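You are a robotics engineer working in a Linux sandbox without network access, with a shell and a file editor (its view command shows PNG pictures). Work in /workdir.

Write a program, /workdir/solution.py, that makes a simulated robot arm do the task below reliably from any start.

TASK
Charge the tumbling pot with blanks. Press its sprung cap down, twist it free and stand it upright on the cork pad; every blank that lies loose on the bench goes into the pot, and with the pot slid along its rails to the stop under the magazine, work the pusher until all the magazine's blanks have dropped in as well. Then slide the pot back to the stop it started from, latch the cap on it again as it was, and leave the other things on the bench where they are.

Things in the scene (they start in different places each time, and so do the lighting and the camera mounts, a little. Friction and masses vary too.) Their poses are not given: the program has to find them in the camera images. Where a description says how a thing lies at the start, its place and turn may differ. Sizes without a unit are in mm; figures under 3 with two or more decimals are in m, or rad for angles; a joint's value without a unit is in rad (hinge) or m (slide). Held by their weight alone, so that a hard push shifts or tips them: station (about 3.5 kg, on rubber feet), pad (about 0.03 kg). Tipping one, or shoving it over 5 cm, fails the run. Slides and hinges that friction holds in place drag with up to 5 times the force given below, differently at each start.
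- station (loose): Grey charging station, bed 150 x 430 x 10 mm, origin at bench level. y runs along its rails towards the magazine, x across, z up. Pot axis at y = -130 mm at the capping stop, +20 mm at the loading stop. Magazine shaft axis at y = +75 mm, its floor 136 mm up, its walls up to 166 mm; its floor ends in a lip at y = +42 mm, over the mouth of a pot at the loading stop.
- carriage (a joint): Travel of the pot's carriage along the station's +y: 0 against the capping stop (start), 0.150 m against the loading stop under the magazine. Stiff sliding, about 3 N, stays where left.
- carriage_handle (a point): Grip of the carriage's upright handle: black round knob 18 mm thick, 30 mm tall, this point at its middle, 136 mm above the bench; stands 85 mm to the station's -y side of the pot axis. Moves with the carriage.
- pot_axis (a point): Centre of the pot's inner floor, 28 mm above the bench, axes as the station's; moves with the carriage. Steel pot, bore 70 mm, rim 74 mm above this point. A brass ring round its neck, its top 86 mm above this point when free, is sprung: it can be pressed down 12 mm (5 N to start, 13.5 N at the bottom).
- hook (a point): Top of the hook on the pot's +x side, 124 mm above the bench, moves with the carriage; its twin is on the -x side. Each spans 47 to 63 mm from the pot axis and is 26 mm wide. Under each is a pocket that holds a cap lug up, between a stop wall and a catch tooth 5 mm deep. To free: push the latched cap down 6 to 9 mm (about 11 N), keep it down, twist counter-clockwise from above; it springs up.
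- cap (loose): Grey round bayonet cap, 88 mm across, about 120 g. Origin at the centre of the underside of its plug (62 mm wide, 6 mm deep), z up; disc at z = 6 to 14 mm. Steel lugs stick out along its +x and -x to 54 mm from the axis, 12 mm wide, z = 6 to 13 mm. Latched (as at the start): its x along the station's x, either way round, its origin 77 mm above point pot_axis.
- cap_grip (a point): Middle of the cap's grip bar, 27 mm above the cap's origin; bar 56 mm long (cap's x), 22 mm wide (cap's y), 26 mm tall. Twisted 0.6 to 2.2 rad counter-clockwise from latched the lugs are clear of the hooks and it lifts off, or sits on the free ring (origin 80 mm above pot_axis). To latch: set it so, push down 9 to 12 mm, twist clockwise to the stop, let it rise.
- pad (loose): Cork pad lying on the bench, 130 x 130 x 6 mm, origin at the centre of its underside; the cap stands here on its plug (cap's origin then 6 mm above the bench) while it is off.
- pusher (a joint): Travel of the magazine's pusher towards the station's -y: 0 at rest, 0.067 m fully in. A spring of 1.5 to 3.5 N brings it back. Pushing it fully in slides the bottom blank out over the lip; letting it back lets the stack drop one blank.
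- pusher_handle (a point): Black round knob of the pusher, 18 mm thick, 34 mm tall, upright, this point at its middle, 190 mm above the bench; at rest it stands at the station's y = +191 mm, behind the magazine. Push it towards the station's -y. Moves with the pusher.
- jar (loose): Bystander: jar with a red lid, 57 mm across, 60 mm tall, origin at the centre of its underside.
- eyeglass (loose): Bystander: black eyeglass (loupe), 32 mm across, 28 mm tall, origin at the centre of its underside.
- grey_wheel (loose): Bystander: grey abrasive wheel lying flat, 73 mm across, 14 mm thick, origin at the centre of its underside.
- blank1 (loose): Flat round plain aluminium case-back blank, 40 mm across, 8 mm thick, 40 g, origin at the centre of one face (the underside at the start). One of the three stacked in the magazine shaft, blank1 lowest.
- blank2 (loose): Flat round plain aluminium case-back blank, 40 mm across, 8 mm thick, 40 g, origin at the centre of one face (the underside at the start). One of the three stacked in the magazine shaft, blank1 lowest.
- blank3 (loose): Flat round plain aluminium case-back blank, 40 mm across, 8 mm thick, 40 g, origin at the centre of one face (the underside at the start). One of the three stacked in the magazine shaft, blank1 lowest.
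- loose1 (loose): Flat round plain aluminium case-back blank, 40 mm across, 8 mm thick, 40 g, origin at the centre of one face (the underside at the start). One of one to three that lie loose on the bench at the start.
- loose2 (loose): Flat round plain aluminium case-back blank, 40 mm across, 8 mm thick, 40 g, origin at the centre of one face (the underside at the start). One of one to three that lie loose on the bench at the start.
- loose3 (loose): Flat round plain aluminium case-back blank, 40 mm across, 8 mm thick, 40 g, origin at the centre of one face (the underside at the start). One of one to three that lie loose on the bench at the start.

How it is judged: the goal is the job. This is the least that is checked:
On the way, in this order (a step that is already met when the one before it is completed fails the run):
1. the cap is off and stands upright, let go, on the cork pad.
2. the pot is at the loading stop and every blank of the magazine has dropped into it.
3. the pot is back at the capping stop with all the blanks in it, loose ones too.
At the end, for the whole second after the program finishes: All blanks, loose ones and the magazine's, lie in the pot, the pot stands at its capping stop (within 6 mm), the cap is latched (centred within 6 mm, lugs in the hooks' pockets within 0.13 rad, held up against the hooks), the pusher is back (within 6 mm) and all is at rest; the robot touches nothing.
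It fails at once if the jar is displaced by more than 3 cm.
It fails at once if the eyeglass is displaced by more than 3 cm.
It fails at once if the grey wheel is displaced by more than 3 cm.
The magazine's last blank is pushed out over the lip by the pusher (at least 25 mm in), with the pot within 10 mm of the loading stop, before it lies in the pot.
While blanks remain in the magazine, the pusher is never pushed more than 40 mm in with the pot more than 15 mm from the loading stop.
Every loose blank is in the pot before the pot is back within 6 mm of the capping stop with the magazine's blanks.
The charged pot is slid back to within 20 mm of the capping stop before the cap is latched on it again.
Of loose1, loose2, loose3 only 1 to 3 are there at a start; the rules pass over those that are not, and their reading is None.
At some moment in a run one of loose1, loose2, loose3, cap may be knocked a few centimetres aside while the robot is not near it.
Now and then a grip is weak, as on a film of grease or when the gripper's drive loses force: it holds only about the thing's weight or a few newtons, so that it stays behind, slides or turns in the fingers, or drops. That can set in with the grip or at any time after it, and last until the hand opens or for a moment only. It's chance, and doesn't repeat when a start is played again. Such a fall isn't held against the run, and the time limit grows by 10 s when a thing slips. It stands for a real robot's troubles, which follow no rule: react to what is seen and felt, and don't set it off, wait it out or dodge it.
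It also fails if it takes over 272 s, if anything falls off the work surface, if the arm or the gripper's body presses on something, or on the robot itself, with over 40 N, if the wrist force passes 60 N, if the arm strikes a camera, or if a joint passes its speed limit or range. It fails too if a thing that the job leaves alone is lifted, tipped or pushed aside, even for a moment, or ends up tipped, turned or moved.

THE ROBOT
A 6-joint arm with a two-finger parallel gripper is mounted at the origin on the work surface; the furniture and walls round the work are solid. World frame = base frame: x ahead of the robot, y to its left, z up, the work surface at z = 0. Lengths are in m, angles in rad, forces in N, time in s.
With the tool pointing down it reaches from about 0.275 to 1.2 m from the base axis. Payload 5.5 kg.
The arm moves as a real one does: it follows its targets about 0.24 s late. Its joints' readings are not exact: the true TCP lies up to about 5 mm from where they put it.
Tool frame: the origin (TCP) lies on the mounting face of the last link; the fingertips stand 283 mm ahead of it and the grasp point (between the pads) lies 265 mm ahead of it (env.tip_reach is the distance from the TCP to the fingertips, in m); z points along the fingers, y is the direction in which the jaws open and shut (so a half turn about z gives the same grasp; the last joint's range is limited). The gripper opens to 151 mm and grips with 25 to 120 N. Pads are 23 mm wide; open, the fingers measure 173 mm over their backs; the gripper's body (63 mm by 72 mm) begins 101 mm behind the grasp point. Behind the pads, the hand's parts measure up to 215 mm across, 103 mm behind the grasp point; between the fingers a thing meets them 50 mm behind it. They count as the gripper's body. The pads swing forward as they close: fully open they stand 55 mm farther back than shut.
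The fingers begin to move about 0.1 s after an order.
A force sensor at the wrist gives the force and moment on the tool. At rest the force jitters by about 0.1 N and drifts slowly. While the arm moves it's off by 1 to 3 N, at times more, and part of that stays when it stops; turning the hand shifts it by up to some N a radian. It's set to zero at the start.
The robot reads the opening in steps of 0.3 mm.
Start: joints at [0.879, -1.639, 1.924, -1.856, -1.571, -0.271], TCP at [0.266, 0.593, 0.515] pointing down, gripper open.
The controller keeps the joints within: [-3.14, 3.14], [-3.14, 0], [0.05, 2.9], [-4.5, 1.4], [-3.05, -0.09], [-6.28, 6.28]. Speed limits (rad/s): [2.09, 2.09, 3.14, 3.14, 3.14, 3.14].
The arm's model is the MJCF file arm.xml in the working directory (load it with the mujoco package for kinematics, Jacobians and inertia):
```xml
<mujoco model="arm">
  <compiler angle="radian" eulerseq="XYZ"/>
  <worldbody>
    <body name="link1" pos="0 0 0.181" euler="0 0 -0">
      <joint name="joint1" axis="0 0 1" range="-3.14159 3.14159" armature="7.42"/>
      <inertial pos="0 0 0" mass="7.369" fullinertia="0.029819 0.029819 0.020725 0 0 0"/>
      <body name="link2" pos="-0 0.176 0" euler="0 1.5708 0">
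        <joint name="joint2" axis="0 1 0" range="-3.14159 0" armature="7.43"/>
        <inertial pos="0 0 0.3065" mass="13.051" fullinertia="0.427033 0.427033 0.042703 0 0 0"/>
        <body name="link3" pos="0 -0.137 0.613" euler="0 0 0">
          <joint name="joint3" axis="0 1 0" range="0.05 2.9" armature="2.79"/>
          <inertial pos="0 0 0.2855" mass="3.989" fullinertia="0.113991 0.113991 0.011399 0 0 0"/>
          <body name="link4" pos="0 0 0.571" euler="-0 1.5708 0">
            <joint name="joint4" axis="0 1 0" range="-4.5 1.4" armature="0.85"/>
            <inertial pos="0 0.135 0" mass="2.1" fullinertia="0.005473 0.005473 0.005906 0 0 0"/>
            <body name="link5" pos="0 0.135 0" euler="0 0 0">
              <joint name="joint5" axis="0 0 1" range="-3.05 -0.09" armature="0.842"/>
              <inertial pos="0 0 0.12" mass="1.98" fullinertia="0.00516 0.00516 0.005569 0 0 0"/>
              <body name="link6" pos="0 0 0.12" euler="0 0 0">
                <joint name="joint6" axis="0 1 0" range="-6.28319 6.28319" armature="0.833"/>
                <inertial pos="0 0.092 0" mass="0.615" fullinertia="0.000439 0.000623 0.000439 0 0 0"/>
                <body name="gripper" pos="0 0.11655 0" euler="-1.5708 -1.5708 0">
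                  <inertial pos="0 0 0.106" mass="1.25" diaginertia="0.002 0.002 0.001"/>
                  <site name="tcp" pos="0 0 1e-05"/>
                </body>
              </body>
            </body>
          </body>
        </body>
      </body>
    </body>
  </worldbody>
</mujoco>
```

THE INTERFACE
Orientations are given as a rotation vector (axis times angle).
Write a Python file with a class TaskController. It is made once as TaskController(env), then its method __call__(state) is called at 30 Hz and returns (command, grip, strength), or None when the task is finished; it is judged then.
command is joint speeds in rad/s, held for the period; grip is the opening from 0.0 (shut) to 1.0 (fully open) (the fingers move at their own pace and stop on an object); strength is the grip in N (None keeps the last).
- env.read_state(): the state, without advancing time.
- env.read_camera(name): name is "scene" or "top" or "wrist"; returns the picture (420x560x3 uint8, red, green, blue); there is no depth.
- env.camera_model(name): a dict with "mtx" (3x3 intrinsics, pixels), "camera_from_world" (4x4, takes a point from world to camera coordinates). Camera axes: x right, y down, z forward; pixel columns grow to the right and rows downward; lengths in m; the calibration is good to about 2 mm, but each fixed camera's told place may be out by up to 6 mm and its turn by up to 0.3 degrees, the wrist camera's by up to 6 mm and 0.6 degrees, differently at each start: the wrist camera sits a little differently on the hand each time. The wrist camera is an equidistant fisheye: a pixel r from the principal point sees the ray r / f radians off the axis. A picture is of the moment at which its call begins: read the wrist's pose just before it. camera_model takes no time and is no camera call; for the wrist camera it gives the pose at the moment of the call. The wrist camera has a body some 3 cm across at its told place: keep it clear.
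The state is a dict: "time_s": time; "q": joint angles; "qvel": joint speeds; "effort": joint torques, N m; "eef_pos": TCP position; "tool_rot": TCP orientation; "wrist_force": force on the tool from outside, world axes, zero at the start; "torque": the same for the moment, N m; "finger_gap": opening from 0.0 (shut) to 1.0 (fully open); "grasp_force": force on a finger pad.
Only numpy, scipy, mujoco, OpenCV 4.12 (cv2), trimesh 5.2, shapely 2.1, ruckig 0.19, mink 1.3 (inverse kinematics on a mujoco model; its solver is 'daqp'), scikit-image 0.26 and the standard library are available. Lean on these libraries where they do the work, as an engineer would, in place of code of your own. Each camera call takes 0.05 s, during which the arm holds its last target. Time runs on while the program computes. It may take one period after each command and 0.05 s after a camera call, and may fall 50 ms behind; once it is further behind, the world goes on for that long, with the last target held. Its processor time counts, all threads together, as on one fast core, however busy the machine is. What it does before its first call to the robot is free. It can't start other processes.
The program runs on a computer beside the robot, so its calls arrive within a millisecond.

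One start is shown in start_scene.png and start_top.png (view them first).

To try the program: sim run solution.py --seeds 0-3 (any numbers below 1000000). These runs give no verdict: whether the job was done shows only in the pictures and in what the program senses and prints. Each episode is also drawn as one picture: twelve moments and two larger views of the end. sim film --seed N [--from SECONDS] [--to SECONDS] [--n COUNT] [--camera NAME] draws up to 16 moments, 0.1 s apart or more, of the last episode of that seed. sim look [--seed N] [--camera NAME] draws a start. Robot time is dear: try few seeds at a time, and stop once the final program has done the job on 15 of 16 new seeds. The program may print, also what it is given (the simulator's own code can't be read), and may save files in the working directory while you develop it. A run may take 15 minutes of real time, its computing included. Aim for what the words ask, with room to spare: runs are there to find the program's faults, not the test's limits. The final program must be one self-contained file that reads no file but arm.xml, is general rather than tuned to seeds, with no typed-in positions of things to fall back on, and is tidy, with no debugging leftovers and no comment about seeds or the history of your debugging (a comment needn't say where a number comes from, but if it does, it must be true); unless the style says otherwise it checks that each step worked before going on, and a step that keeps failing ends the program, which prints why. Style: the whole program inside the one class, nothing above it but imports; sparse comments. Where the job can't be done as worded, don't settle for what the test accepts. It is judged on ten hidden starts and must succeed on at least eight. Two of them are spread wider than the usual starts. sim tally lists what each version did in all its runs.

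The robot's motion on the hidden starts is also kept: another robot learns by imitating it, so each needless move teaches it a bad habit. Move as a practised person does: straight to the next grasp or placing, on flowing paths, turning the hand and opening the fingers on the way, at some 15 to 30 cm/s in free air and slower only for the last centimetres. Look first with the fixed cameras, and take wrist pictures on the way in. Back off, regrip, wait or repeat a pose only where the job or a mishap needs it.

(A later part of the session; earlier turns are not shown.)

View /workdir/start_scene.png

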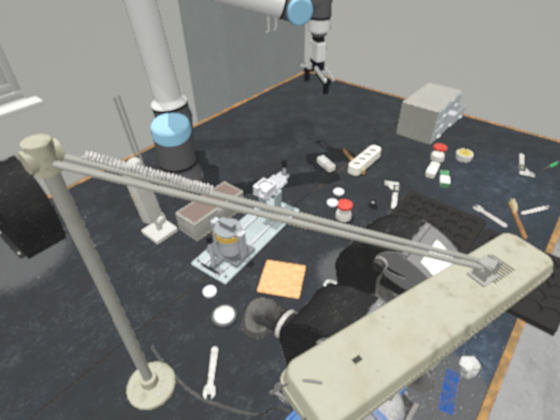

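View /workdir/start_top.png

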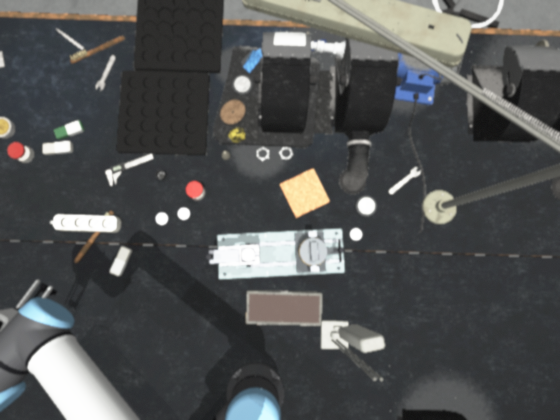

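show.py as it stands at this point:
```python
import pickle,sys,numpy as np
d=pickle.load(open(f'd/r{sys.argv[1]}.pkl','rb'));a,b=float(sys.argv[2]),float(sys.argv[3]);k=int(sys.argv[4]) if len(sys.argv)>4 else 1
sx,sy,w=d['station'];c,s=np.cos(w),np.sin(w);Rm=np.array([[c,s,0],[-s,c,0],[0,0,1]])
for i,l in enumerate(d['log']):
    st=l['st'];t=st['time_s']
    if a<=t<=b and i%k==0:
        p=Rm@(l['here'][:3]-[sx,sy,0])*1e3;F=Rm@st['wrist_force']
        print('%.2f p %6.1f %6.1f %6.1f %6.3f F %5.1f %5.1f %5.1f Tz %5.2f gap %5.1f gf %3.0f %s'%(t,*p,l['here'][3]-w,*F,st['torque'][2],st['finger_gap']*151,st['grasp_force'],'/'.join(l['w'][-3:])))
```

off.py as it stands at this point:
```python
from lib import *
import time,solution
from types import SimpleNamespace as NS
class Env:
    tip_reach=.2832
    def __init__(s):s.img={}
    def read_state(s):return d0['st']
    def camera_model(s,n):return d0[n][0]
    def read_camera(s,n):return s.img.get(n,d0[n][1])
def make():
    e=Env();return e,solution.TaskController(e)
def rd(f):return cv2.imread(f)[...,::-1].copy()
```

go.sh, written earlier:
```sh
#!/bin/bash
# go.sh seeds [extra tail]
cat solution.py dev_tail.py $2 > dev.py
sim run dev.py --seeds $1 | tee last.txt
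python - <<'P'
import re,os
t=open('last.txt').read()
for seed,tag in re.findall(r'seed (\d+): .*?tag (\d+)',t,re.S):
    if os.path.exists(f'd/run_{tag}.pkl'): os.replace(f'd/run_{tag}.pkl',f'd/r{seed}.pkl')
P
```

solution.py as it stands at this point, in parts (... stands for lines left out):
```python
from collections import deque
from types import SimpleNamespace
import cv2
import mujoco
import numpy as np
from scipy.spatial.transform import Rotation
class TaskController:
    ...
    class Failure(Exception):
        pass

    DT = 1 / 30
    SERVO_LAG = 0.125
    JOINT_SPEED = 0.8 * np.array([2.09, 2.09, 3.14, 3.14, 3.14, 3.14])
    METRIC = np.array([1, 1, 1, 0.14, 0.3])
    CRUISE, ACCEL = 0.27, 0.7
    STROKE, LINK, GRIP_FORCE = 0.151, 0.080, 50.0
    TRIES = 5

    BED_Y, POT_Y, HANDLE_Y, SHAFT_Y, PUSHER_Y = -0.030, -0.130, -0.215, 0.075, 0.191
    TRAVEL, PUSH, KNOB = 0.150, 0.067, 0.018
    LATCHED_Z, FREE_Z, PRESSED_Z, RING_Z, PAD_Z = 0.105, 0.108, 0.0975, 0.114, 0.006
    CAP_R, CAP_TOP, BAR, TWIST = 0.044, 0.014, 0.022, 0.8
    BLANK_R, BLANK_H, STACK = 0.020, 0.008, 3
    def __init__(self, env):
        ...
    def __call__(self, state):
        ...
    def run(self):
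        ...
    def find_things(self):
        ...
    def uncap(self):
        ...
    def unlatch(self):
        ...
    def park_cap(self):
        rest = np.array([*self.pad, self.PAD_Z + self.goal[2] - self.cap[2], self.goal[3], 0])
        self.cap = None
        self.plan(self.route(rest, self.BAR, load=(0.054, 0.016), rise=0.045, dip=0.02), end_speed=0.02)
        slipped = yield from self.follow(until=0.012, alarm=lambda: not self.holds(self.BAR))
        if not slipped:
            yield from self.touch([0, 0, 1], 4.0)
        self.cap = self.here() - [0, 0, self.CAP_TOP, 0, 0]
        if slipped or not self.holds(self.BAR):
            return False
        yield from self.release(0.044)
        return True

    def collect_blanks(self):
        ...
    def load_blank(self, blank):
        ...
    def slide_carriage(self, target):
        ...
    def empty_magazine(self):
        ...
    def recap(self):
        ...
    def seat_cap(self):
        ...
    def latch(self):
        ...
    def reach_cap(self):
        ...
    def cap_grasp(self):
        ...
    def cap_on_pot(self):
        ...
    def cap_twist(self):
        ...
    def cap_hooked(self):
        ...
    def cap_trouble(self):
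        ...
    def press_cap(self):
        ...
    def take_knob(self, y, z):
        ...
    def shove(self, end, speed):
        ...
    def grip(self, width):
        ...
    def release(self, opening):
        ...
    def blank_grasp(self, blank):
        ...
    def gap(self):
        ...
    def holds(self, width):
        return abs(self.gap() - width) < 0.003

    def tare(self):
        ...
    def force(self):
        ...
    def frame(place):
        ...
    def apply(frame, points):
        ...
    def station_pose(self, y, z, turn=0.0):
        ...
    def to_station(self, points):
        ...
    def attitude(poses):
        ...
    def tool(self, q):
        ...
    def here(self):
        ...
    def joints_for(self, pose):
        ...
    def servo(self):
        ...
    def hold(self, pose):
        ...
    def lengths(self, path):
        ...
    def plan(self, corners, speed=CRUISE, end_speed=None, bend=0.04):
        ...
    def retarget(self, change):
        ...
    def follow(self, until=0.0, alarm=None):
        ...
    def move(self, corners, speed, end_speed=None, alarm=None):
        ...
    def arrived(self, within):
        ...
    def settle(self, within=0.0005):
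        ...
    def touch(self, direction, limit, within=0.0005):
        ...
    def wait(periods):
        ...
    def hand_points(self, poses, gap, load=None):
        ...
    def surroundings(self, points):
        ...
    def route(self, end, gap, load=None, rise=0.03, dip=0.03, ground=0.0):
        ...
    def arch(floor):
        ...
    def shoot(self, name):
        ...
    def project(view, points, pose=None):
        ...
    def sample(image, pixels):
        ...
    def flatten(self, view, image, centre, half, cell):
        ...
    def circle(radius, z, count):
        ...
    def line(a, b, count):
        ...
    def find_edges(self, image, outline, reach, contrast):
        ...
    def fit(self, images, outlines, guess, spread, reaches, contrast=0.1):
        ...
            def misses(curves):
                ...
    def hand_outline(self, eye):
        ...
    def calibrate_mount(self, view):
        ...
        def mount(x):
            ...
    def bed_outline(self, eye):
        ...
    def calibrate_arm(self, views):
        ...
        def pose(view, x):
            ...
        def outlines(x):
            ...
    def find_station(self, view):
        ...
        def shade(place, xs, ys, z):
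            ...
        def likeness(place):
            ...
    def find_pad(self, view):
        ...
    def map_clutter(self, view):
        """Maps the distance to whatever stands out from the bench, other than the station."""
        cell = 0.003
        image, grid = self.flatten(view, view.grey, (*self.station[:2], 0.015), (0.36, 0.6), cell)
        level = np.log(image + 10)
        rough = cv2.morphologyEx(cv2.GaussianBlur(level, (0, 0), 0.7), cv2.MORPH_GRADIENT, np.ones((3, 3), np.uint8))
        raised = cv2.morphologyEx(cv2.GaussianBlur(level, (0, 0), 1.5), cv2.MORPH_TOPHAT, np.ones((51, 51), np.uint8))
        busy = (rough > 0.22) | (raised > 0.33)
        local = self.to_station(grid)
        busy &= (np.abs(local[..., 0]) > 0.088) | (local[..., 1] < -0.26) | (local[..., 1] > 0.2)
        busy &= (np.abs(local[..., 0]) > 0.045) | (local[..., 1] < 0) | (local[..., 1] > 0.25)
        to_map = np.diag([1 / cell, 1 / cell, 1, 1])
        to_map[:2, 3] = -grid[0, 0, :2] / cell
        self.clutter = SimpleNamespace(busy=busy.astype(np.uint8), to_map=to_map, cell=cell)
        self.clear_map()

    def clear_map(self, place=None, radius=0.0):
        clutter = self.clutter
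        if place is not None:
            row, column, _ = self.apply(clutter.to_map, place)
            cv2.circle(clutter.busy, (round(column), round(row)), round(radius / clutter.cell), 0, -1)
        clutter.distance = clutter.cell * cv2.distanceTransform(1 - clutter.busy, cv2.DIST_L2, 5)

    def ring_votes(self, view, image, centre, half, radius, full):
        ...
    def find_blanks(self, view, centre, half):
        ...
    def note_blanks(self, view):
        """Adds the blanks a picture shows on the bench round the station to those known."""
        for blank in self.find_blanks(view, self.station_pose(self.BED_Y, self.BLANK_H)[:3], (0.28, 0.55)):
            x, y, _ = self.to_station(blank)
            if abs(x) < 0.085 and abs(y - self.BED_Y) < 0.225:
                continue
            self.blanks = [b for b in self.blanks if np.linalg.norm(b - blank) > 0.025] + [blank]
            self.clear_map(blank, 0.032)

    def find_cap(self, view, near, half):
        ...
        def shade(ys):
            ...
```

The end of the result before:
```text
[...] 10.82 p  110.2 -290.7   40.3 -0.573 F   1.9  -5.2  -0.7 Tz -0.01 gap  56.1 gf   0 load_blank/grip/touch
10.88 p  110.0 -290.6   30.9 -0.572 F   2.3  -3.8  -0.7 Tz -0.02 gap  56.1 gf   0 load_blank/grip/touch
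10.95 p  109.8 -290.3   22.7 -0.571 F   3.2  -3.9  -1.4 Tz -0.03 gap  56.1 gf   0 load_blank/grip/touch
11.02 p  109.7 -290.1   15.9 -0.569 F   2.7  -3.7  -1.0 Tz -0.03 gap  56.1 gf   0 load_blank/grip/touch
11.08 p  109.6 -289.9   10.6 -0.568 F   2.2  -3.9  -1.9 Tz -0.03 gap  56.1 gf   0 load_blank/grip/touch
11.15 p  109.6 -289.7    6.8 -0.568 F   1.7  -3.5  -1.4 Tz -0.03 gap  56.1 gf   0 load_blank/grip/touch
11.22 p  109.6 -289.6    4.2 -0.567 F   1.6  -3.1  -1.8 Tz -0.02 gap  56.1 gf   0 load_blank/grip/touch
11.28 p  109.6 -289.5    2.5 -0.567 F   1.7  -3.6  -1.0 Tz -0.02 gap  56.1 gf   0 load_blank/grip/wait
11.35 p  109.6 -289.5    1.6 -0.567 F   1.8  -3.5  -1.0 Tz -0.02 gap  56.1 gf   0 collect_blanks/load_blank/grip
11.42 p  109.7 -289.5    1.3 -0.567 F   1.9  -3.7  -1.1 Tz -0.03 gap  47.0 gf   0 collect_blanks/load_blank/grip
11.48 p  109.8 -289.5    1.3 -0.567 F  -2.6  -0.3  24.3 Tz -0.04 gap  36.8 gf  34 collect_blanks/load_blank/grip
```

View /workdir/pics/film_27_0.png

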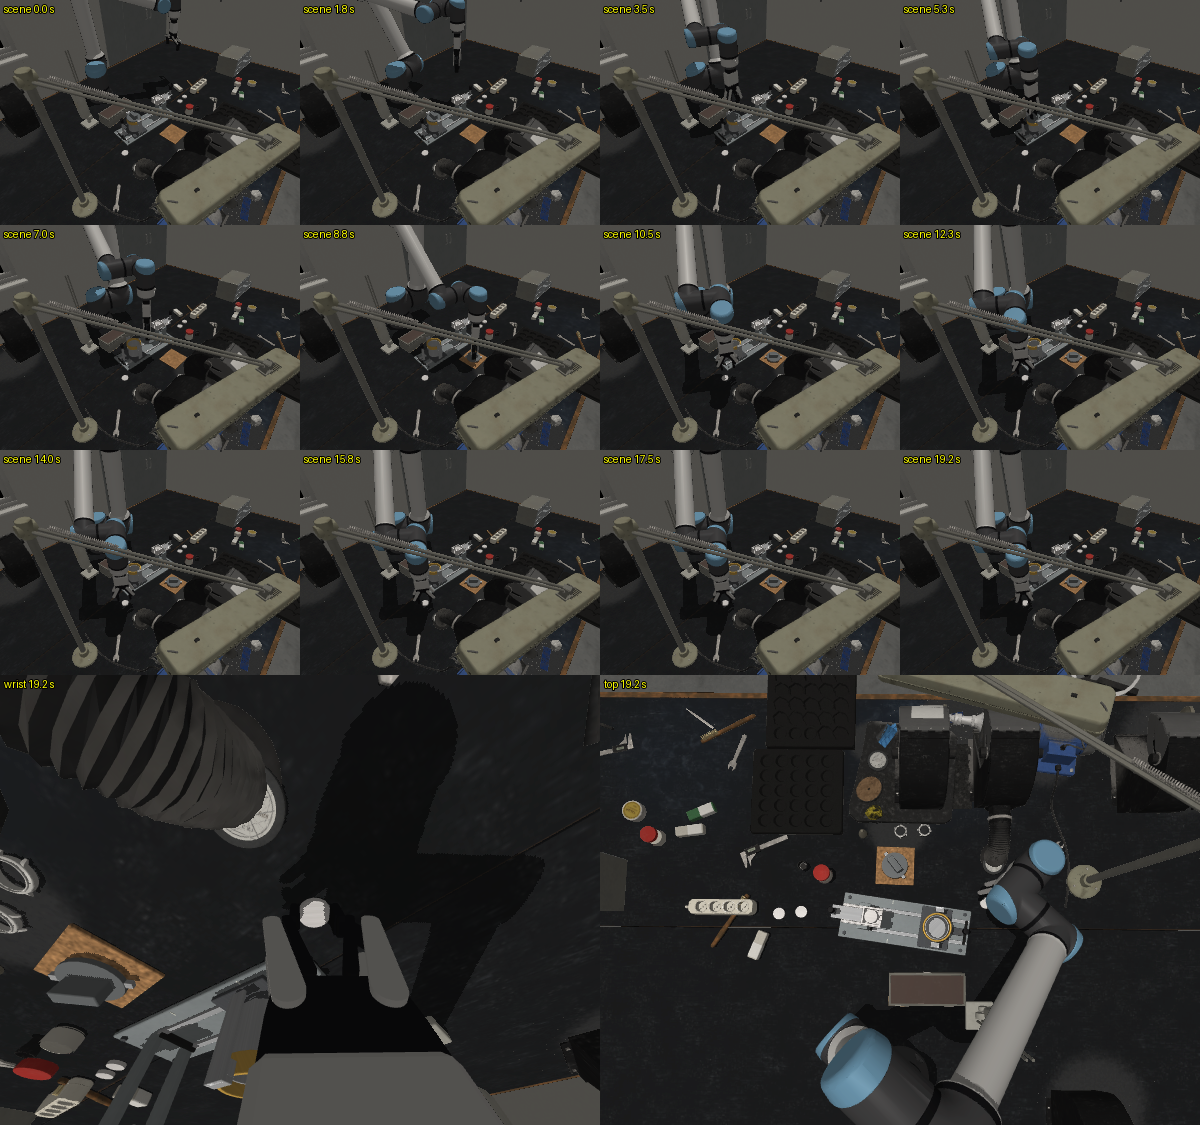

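```bash
cd /workdir; python show.py 0 11.35 13.3 1 | cut -c1-90; python show.py 0 4.2 4.4 1; python - <<'E'
import pickle,numpy as np
d=pickle.load(open('d/r0.pkl','rb'));t=np.array([l['st']['time_s'] for l in d['log']]);dt=np.diff(t)
print([(round(a,2),round(b,3)) for a,b in zip(t.tolist(),dt.tolist()) if b>.034])
print([round(l['goal'][2],4) for l in d['log'] if 5<l['st']['time_s']<5.1])
E
```

```text
11.35 p  109.6 -289.5    1.6 -0.567 F   1.8  -3.5  -1.0 Tz -0.02 gap  56.1 gf   0 collect_
11.38 p  109.6 -289.5    1.4 -0.567 F   1.9  -3.6  -1.0 Tz -0.02 gap  52.2 gf   0 collect_
11.42 p  109.7 -289.5    1.3 -0.567 F   1.9  -3.7  -1.1 Tz -0.03 gap  47.0 gf   0 collect_
11.45 p  109.7 -289.5    1.2 -0.567 F   1.9  -3.4  -1.0 Tz -0.02 gap  41.7 gf   0 collect_
11.48 p  109.8 -289.5    1.3 -0.567 F  -2.6  -0.3  24.3 Tz -0.04 gap  36.8 gf  34 collect_
11.52 p  110.1 -289.8    1.8 -0.567 F   1.4  -2.8   9.2 Tz -0.05 gap  35.7 gf  50 collect_
11.55 p  110.2 -289.8    1.8 -0.567 F   1.2  -2.6   9.0 Tz -0.04 gap  35.7 gf  50 collect_
11.58 p  110.2 -289.8    1.9 -0.567 F   1.3  -2.8   8.4 Tz -0.04 gap  35.7 gf  50 collect_
11.62 p  110.2 -289.8    1.9 -0.567 F   1.4  -2.9   7.9 Tz -0.03 gap  35.7 gf  50 collect_
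11.65 p  110.2 -289.8    1.9 -0.567 F   1.8  -3.0   7.1 Tz -0.03 gap  35.7 gf  50 collect_
11.68 p  110.0 -289.7    1.8 -0.567 F   2.1  -3.6  -1.0 Tz -0.03 gap  39.6 gf   4 collect_
11.77 p  109.6 -289.4    2.4 -0.567 F   2.1  -3.6  -0.7 Tz -0.02 gap  52.6 gf   0 collect_
11.80 p  109.7 -289.4    3.0 -0.567 F   2.3  -3.4  -0.9 Tz -0.02 gap  55.7 gf   0 collect_
11.83 p  109.6 -289.4    4.0 -0.567 F   2.1  -3.7  -1.8 Tz -0.02 gap  56.1 gf   0 collect_
11.87 p  109.5 -289.4    5.5 -0.567 F   1.6  -3.7  -2.3 Tz -0.03 gap  56.1 gf   0 collect_
11.90 p  109.4 -289.3    8.0 -0.567 F   2.8  -3.7  -2.6 Tz -0.03 gap  56.1 gf   0 collect_
11.93 p  109.4 -289.3   11.5 -0.567 F   3.6  -3.9  -2.6 Tz -0.03 gap  56.1 gf   0 collect_
11.97 p  109.4 -289.3   16.2 -0.567 F   2.5  -3.7  -3.2 Tz -0.03 gap  56.1 gf   0 collect_
12.00 p  109.5 -289.4   22.0 -0.567 F   2.7  -4.2  -3.1 Tz -0.02 gap  56.1 gf   0 collect_
12.03 p  109.8 -289.5   28.7 -0.567 F   1.9  -4.4  -2.4 Tz -0.03 gap  56.1 gf   0 collect_
12.07 p  110.1 -289.7   35.8 -0.567 F   2.5  -3.4  -0.9 Tz -0.03 gap  56.1 gf   0 collect_
12.10 p  110.4 -289.9   42.8 -0.567 F   2.3  -3.4   0.1 Tz -0.03 gap  56.1 gf   0 load_bla
12.18 p  111.2 -290.3   55.2 -0.567 F   2.8  -3.5   1.6 Tz -0.03 gap  56.1 gf   0 load_bla
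12.22 p  111.2 -290.3   57.7 -0.567 F   2.2  -3.6   2.0 Tz -0.02 gap  56.1 gf   0 load_bla
12.25 p  111.3 -290.3   58.7 -0.567 F   2.1  -2.9   2.5 Tz -0.03 gap  56.1 gf   0 load_bla
12.28 p  111.5 -290.4   58.0 -0.567 F   2.1  -3.0   2.4 Tz -0.03 gap  56.1 gf   0 load_bla
12.32 p  111.5 -290.4   55.5 -0.567 F   2.5  -2.9   1.7 Tz -0.02 gap  56.1 gf   0 load_bla
12.35 p  111.5 -290.4   51.6 -0.567 F   2.7  -2.6   0.8 Tz -0.02 gap  56.1 gf   0 load_bla
12.38 p  111.4 -290.3   46.7 -0.567 F   1.7  -3.0  -0.3 Tz -0.02 gap  56.1 gf   0 load_bla
12.42 p  111.1 -290.2   41.4 -0.567 F   0.9  -2.2  -0.7 Tz -0.02 gap  56.1 gf   0 load_bla
12.45 p  110.9 -290.1   36.2 -0.567 F   0.9  -3.3  -0.1 Tz -0.03 gap  56.1 gf   0 load_bla
12.48 p  110.8 -290.0   31.3 -0.567 F   1.7  -2.5  -0.7 Tz -0.03 gap  56.1 gf   0 load_bla
12.52 p  110.7 -290.0   26.8 -0.567 F   1.9  -2.3  -1.4 Tz -0.03 gap  56.1 gf   0 load_bla
12.55 p  110.5 -289.9   22.6 -0.567 F   1.9  -2.5  -0.6 Tz -0.03 gap  56.1 gf   0 load_bla
12.58 p  110.4 -289.8   18.8 -0.567 F   2.2  -2.8  -1.5 Tz -0.03 gap  56.1 gf   0 load_bla
12.62 p  110.3 -289.8   15.5 -0.567 F   1.7  -3.0  -0.8 Tz -0.02 gap  56.1 gf   0 load_bla
12.65 p  110.2 -289.7   12.7 -0.567 F   2.2  -3.1  -1.0 Tz -0.03 gap  56.1 gf   0 load_bla
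12.68 p  110.2 -289.7   10.2 -0.567 F   2.0  -3.9  -1.4 Tz -0.03 gap  56.1 gf   0 load_bla
12.72 p  110.2 -289.7    8.2 -0.567 F   2.0  -3.7  -1.3 Tz -0.03 gap  56.1 gf   0 load_bla
12.75 p  110.1 -289.7    6.5 -0.567 F   1.6  -3.6  -0.6 Tz -0.02 gap  56.1 gf   0 load_bla
12.78 p  110.1 -289.7    5.1 -0.567 F   1.9  -3.1  -0.8 Tz -0.02 gap  56.1 gf   0 load_bla
12.82 p  110.1 -289.7    3.9 -0.567 F   2.2  -3.4  -1.2 Tz -0.03 gap  56.1 gf   0 load_bla
12.85 p  110.1 -289.7    3.0 -0.567 F   2.1  -3.3  -0.8 Tz -0.03 gap  56.1 gf   0 load_bla
12.88 p  110.1 -289.7    2.4 -0.567 F   2.1  -3.3  -0.7 Tz -0.03 gap  56.1 gf   0 load_bla
12.92 p  110.1 -289.7    1.9 -0.567 F   2.3  -3.6  -0.9 Tz -0.02 gap  56.1 gf   0 load_bla
12.95 p  110.1 -289.7    1.6 -0.567 F   2.3  -3.7  -0.6 Tz -0.03 gap  56.1 gf   0 collect_
12.98 p  110.2 -289.7    1.4 -0.567 F   2.4  -3.6  -0.6 Tz -0.03 gap  52.2 gf   0 collect_
13.02 p  110.2 -289.7    1.3 -0.567 F   2.6  -3.6  -0.8 Tz -0.03 gap  47.0 gf   0 collect_
13.05 p  110.2 -289.7    1.3 -0.567 F   2.4  -3.6  -0.5 Tz -0.02 gap  41.7 gf   0 collect_
13.08 p  110.3 -289.7    1.3 -0.567 F  -1.6  -0.2  25.3 Tz -0.05 gap  36.8 gf  34 collect_
13.12 p  110.6 -290.0    1.9 -0.567 F   1.5  -2.7   9.8 Tz -0.05 gap  35.7 gf  50 collect_
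13.15 p  110.7 -290.0    1.9 -0.567 F   1.5  -2.7   9.4 Tz -0.04 gap  35.7 gf  50 collect_
13.18 p  110.7 -290.0    1.9 -0.567 F   1.5  -2.7   8.9 Tz -0.04 gap  35.7 gf  50 collect_
13.22 p  110.7 -290.0    1.9 -0.567 F   1.6  -2.8   8.6 Tz -0.04 gap  35.7 gf  50 collect_
13.25 p  110.7 -290.0    1.9 -0.567 F   2.0  -3.0   7.7 Tz -0.05 gap  35.4 gf  50 collect_
13.28 p  110.5 -289.9    1.8 -0.567 F   2.1  -3.6  -1.5 Tz -0.03 gap  39.3 gf   4 collect_
4.22 p   -0.0 -130.0  119.9 -0.000 F   2.5  -1.7  -0.2 Tz -0.03 gap  35.0 gf   0 uncap/grip
4.25 p   -0.0 -130.0  119.8 -0.000 F   2.5  -1.7  -0.1 Tz -0.02 gap  29.8 gf   0 uncap/grip
4.28 p   -0.0 -130.0  119.8 -0.000 F   2.5  -1.7  -0.2 Tz -0.02 gap  24.2 gf   0 uncap/grip
4.32 p    0.0 -130.1  119.9 -0.000 F   1.4  -1.0   5.3 Tz -0.02 gap  20.0 gf  49 uncap/grip
4.35 p    0.2 -130.1  120.1 -0.000 F   1.1  -1.5   5.3 Tz -0.02 gap  20.0 gf  51 unlatch/press_cap/touch
4.38 p    0.2 -130.1  120.2 -0.000 F   0.9  -1.3   5.2 Tz -0.03 gap  20.0 gf  51 unlatch/press_cap/touch
[(0.0, 0.133), (1.4, 0.083), (2.12, 0.083), (2.83, 0.083), (10.12, 0.083), (10.53, 0.083), (11.68, 0.083), (12.1, 0.083), (13.28, 0.083), (13.7, 0.083), (14.88, 0.083), (15.3, 0.083), (16.48, 0.083), (16.9, 0.083)]
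[np.float64(0.1125), np.float64(0.1125), np.float64(0.1125)]
```

```bash
cd /workdir; cat >> off.py <<'E'
def load(seed):return pickle.load(open(f'd/r{seed}.pkl','rb'))
def view(p):
    col=p['rgb'].astype('f4');return NS(q=p['q'],colour=col,grey=cv2.cvtColor(col,cv2.COLOR_RGB2GRAY),pose=p['pose'].copy(),mtx=p['mtx'],fisheye=p['name']=='wrist')
class Replay(Env):
    def __init__(s,d):s.d=d;s.k=0;s.st=d['log'][0]['st']
    def read_state(s):return dict(s.st,q=s.d['pics'][min(s.k,len(s.d['pics'])-1)]['q'])
    def camera_model(s,n):
        p=s.d['pics'][s.k];return dict(mtx=p['mtx'],camera_from_world=np.linalg.inv(p['pose']))
    def read_camera(s,n):s.k+=1;return s.d['pics'][s.k-1]['rgb']
def replay(d,T):
    e=Replay(d);c=solution.TaskController(e)
    for l in d['log']:
        if l['st']['time_s']>T:break
        e.st=l['st'];c(l['st'])
    return c
E
cat > t2.py <<'E'
from off import *
d=load(0);c=replay(d,5);print(c.blanks)
b=min(c.blanks,key=lambda b:b[1]);c.blanks=[x for x in c.blanks if x is not b]
print(c.blank_grasp(b))
for yaw in (0,-.5,1):
    p=c.hand_points(np.array([[*b[:2],-.001,c.station[2]+yaw,0]]),.056);s,top=c.surroundings(p);print(np.maximum(s,p[...,2:]-top).min(1)*1e3)
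cv2.imwrite('m.png',cv2.resize(c.clutter.busy[::-1,::-1]*255,None,fx=3,fy=3))
E
python t2.py
```

View /workdir/m.png

```text
[array([0.53, 0.33, 0.01]), array([0.53, 0.41, 0.01]), array([ 0.57, -0.29,  0.01])]
[ 0.57 -0.29  0.   -0.71  0.22]
[[ 23.03  46.12  50.58  86.09  89.03  65.53 272.44 390.05 419.57 539.51 614.1   78.09 102.09   2.03]]
[[ 39.38  66.53  67.94  91.93  94.12  80.51 277.21 394.17 424.38 543.6  618.27  83.93 107.93   0.28]]
[[ 16.26  38.06  56.79  82.89  79.7   62.12 236.16 350.03 381.4  498.69 573.25  74.89  98.89   0.56]]
```

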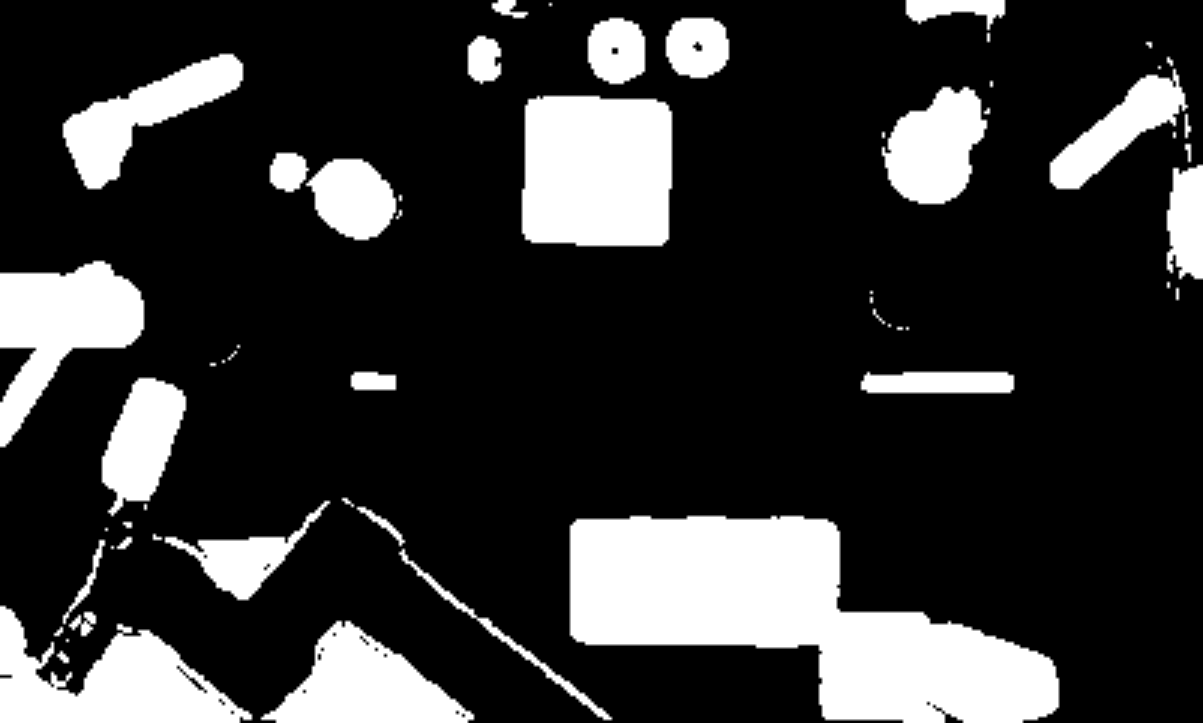

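```bash
cd /workdir; cat > ed.py <<'E'
class Ed:
    def __init__(s):s.s=open('solution.py').read()
    def rep(s,a,b):
        assert s.s.count(a)==1,(a,s.s.count(a)); s.s=s.s.replace(a,b)
    def span(s,a,b,new):
        i=s.s.index(a);j=s.s.index(b,i+1);s.s=s.s[:i]+new+s.s[j:]
    def save(s):open('solution.py','w').write(s.s)
E
python - <<'E'
from ed import Ed
e=Ed()
e.rep("busy = (rough > 0.22) | (raised > 0.33)","busy = (rough > 0.22) | (raised > 0.33) & (level > np.median(level) + 0.25)")
e.rep("""        self.clutter = SimpleNamespace(busy=busy.astype(np.uint8), to_map""","""        busy = cv2.morphologyEx(busy.astype(np.uint8), cv2.MORPH_CLOSE, np.ones((5, 5), np.uint8))
        self.clutter = SimpleNamespace(busy=busy, to_map""")
e.rep("clutter.distance = clutter.cell * cv2.distanceTransform(1 - clutter.busy, cv2.DIST_L2, 5)","""solid = cv2.morphologyEx(clutter.busy, cv2.MORPH_OPEN, np.ones((3, 3), np.uint8))
        clutter.distance = clutter.cell * cv2.distanceTransform(1 - solid, cv2.DIST_L2, 5)""")
e.rep("self.clear_map(blank, 0.032)","self.clear_map(blank, 0.036)")
e.rep("return abs(self.gap() - width) < 0.003","return -0.007 < self.gap() - width < 0.002")
e.rep("GRIP_FORCE = 0.151, 0.080, 50.0","GRIP_FORCE = 0.151, 0.080, 40.0")
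e.rep("rise=0.045, dip=0.02","rise=0.055, dip=0.02")
e.save()
E
cat > probe_tail.py <<'E'
_B2=TaskController
class TaskController(_B2):
    def feel(s,delta,axis,lim,name,speed=.006):
        yield from s.settle(); yield from s.wait(6)
        g=s.goal.copy(); f0=np.array(s.state['wrist_force']); t0=s.state['torque'][2]; s.plan([g+delta],speed); out=[]
        for i in range(len(s.queue)+10):
            f=(s.state['wrist_force']-f0)@axis if axis is not None else s.state['torque'][2]-t0
            h=s.here(); out.append((s.to_station(h)@np.abs(s.frame(s.station)[:3,:3].T@axis)*1e3 if axis is not None else h[3]-s.station[2],f))
            if abs(f)>lim: break
            yield
        print(name,' '.join('%.3f:%.2f'%o if axis is None else '%.1f:%.1f'%o for o in out[4::2][-9:]+out[-1:]))
        s.hold(s.here()); s.plan([g],.03); yield from s.follow(); yield from s.settle()
    def grip(s,w):
        if w==.04:
            yield from s.follow(); yield from s.feel([0,0,-.009,0,0],np.array([0,0,1.]),6,'bench (expect -5.1)')
        return (yield from super().grip(w))
    def press_cap(s):
        r=yield from super().press_cap()
        yield from s.feel([0,0,-.004,0,0],np.array([0,0,1.]),8,'bottom (expect 111)')
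        return r
    def shove(s,end,speed):
        d=end-s.goal;d/=np.linalg.norm(d)
        r=yield from super().shove(end,speed)
        if speed and not getattr(s,'n',0) in (2,3): yield from s.feel(d*.004,d[:3],8,'stop')
        s.n=getattr(s,'n',0)+1
        return r
    def latch(s):
        lead = s.goal[2] - s.cap[2]
        yield from s.press_cap()
        home=s.goal.copy();home[3]-=s.cap_twist()
        yield from s.move([home],.16,.03)
        yield from s.feel([0,0,0,-.2,0],None,.5,'twist stop',.015)
        home[2]=s.LATCHED_Z+lead-.002
        yield from s.move([home],.03)
        yield from s.feel([0,0,.005,0,0],np.array([0,0,1.]),14,'hooks (expect 120)')
        yield from s.release(.044)
        yield from s.move([s.goal+[0,0,.07,0,0]],.2); yield from s.settle(); s.shoot('wrist')
        return True
E
./go.sh 0-2 probe_tail.py
```

```text
seed 0: ran (71.65 s)
  peaks (forces smoothed over 0.04 s; joint_speed as a share of its limit): {'wrist_N': 24.08, 'joint_speed': 0.36}
  printed:
    tag 391931
    bottom (expect 111) 113.2:0.1 113.1:0.0 113.0:0.3 112.7:0.4 112.3:0.7 112.0:0.9 111.6:1.2 111.2:1.4 110.9:7.7 110.9:9.9
    bench (expect -5.1) -2.2:0.2 -2.6:0.1 -3.0:0.6 -3.5:0.1 -3.9:0.3 -4.3:0.3 -4.7:0.2 -5.0:0.3 -5.4:11.4 -5.4:11.4
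    bench (expect -5.1) -2.2:-0.2 -2.6:-0.1 -3.0:-0.1 -3.4:-0.1 -3.9:-0.1 -4.3:-0.1 -4.7:-0.1 -5.1:0.2 -5.4:13.4 -5.4:13.4
    bench (expect -5.1) -2.2:-0.1 -2.6:0.0 -3.1:0.1 -3.4:0.1 -3.9:-0.0 -4.3:0.0 -4.7:0.2 -5.1:-0.0 -5.4:8.4 -5.4:8.4
    stop -65.7:-0.2 -65.6:-0.8 -65.5:-0.9 -65.2:-1.0 -64.9:-0.9 -64.6:-4.0 -64.5:-7.3 -64.4:-9.2
    stop 124.8:-0.2 124.7:-0.7 124.6:-2.0 124.5:-4.5 124.4:-7.2 124.3:-8.5
    stop -214.6:-0.0 -214.7:-0.7 -214.8:-0.8 -215.0:-0.8 -215.4:-0.7 -215.8:-0.7 -216.2:-0.7 -216.3:-5.8 -216.5:-9.5 -216.5:-9.5
    bottom (expect 111) 113.1:0.1 113.0:0.1 112.7:0.5 112.3:0.6 112.0:0.8 111.6:1.3 111.2:1.6 110.8:1.9 110.4:5.9 110.4:8.1
    twist stop -0.001:0.04 -0.004:0.04 -0.009:0.04 -0.015:0.04 -0.022:0.04 -0.029:0.04 -0.037:0.04 -0.044:0.26 -0.051:0.63 -0.051:0.63
    hooks (expect 120) 118.7:-0.1 118.8:0.0 118.9:-0.1 119.2:-0.3 119.5:-0.5 119.7:-6.8 119.8:-11.1 119.9:-15.5 119.9:-15.5
    Pot charged and capped.
    bias [0.  2.3 0.6 2.6 2.7 7.4] station [ 0.5003  0.0144 -0.1448]
seed 1: ran (76.82 s)
  peaks (forces smoothed over 0.04 s; joint_speed as a share of its limit): {'wrist_N': 25.31, 'joint_speed': 0.45}
  printed:
    tag 401138
    bottom (expect 111) 113.2:0.1 113.2:0.1 113.0:0.4 112.8:0.3 112.4:0.4 112.0:1.0 111.9:7.6 111.8:10.5
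    bench (expect -5.1) -1.8:-0.2 -2.2:-0.2 -2.6:-0.1 -3.1:0.0 -3.4:-0.3 -3.9:-0.4 -4.3:-0.3 -4.7:-0.7 -4.9:13.5 -4.9:13.5
    bench (expect -5.1) -1.9:-0.1 -2.3:-0.3 -2.6:-0.0 -3.0:-0.5 -3.5:-0.1 -3.9:-0.0 -4.3:-0.0 -4.7:0.2 -5.1:0.2 -5.2:8.2
    bench (expect -5.1) -1.5:0.2 -1.9:0.4 -2.2:0.2 -2.7:0.4 -3.1:0.2 -3.5:0.0 -3.9:0.3 -4.3:0.2 -4.7:0.2 -4.9:7.1
    stop -65.4:-0.7 -65.0:-0.8 -64.6:-1.0 -64.2:-0.9 -63.8:-0.9 -63.4:-1.2 -63.2:-4.5 -62.9:-3.9 -62.6:-3.7 -62.6:-3.7
    stop 124.4:-0.8 124.0:-0.6 123.6:-0.6 123.2:-0.1 122.8:-0.2 122.4:-0.4 122.0:-0.2 121.6:-0.1 121.4:-0.3 121.3:-0.4
    stop -96.1:-1.6 -96.5:-1.6 -96.9:-1.7 -97.3:-1.8 -97.7:-1.4 -98.1:-1.6 -98.5:-1.7 -98.9:-1.5 -99.1:-1.2 -99.2:-1.1
    stop -214.9:-1.0 -215.3:-0.7 -215.7:-0.9 -216.1:-0.9 -216.5:-0.7 -216.9:-0.6 -217.3:-0.6 -217.7:-0.8 -217.9:-0.5 -218.0:-1.0
    bottom (expect 111) 113.2:0.0 113.2:0.2 113.0:0.2 112.8:0.5 112.4:0.9 112.0:1.1 111.9:8.2 111.9:8.2
    twist stop -0.001:0.03 -0.004:0.04 -0.009:0.03 -0.015:0.04 -0.022:0.04 -0.029:0.03 -0.037:0.13 -0.044:0.25 -0.051:0.58 -0.051:0.58
    hooks (expect 120) 119.0:-0.0 119.2:-0.3 119.6:-0.7 119.9:-0.9 120.3:-1.2 120.7:-1.0 121.1:-1.2 121.2:-7.9 121.3:-12.4 121.4:-14.1
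    Pot charged and capped.
    bias [ 0.   6.3 -5.7  4.4  2.   9.2] station [0.5087 0.0123 0.1327]
seed 2: ran (16.58 s)
  peaks (forces smoothed over 0.04 s; joint_speed as a share of its limit): {'wrist_N': 23.25, 'joint_speed': 0.36}
  printed:
    tag 419291
    bottom (expect 111) 113.1:-0.1 113.1:-0.0 112.9:0.1 112.6:0.3 112.3:0.4 111.9:0.9 111.5:1.0 111.1:1.1 110.9:7.6 110.9:10.2
    bench (expect -5.1) -1.8:0.3 -2.2:0.1 -2.6:-0.1 -3.0:0.0 -3.4:-0.0 -3.8:-0.0 -4.3:-0.1 -4.7:-0.1 -5.0:7.7 -5.0:7.7
    Stopped at 15.3 s: blank dropped
    bias [0.  0.6 1.9 1.1 1.7 6.4] station [ 0.498  -0.0067 -0.1225]
seed 0 drawn, picture: /workdir/pics/film_30_0.png
seed 1 drawn, picture: /workdir/pics/film_30_1.png
seed 2 drawn, picture: /workdir/pics/film_30_2.png
3 run
```

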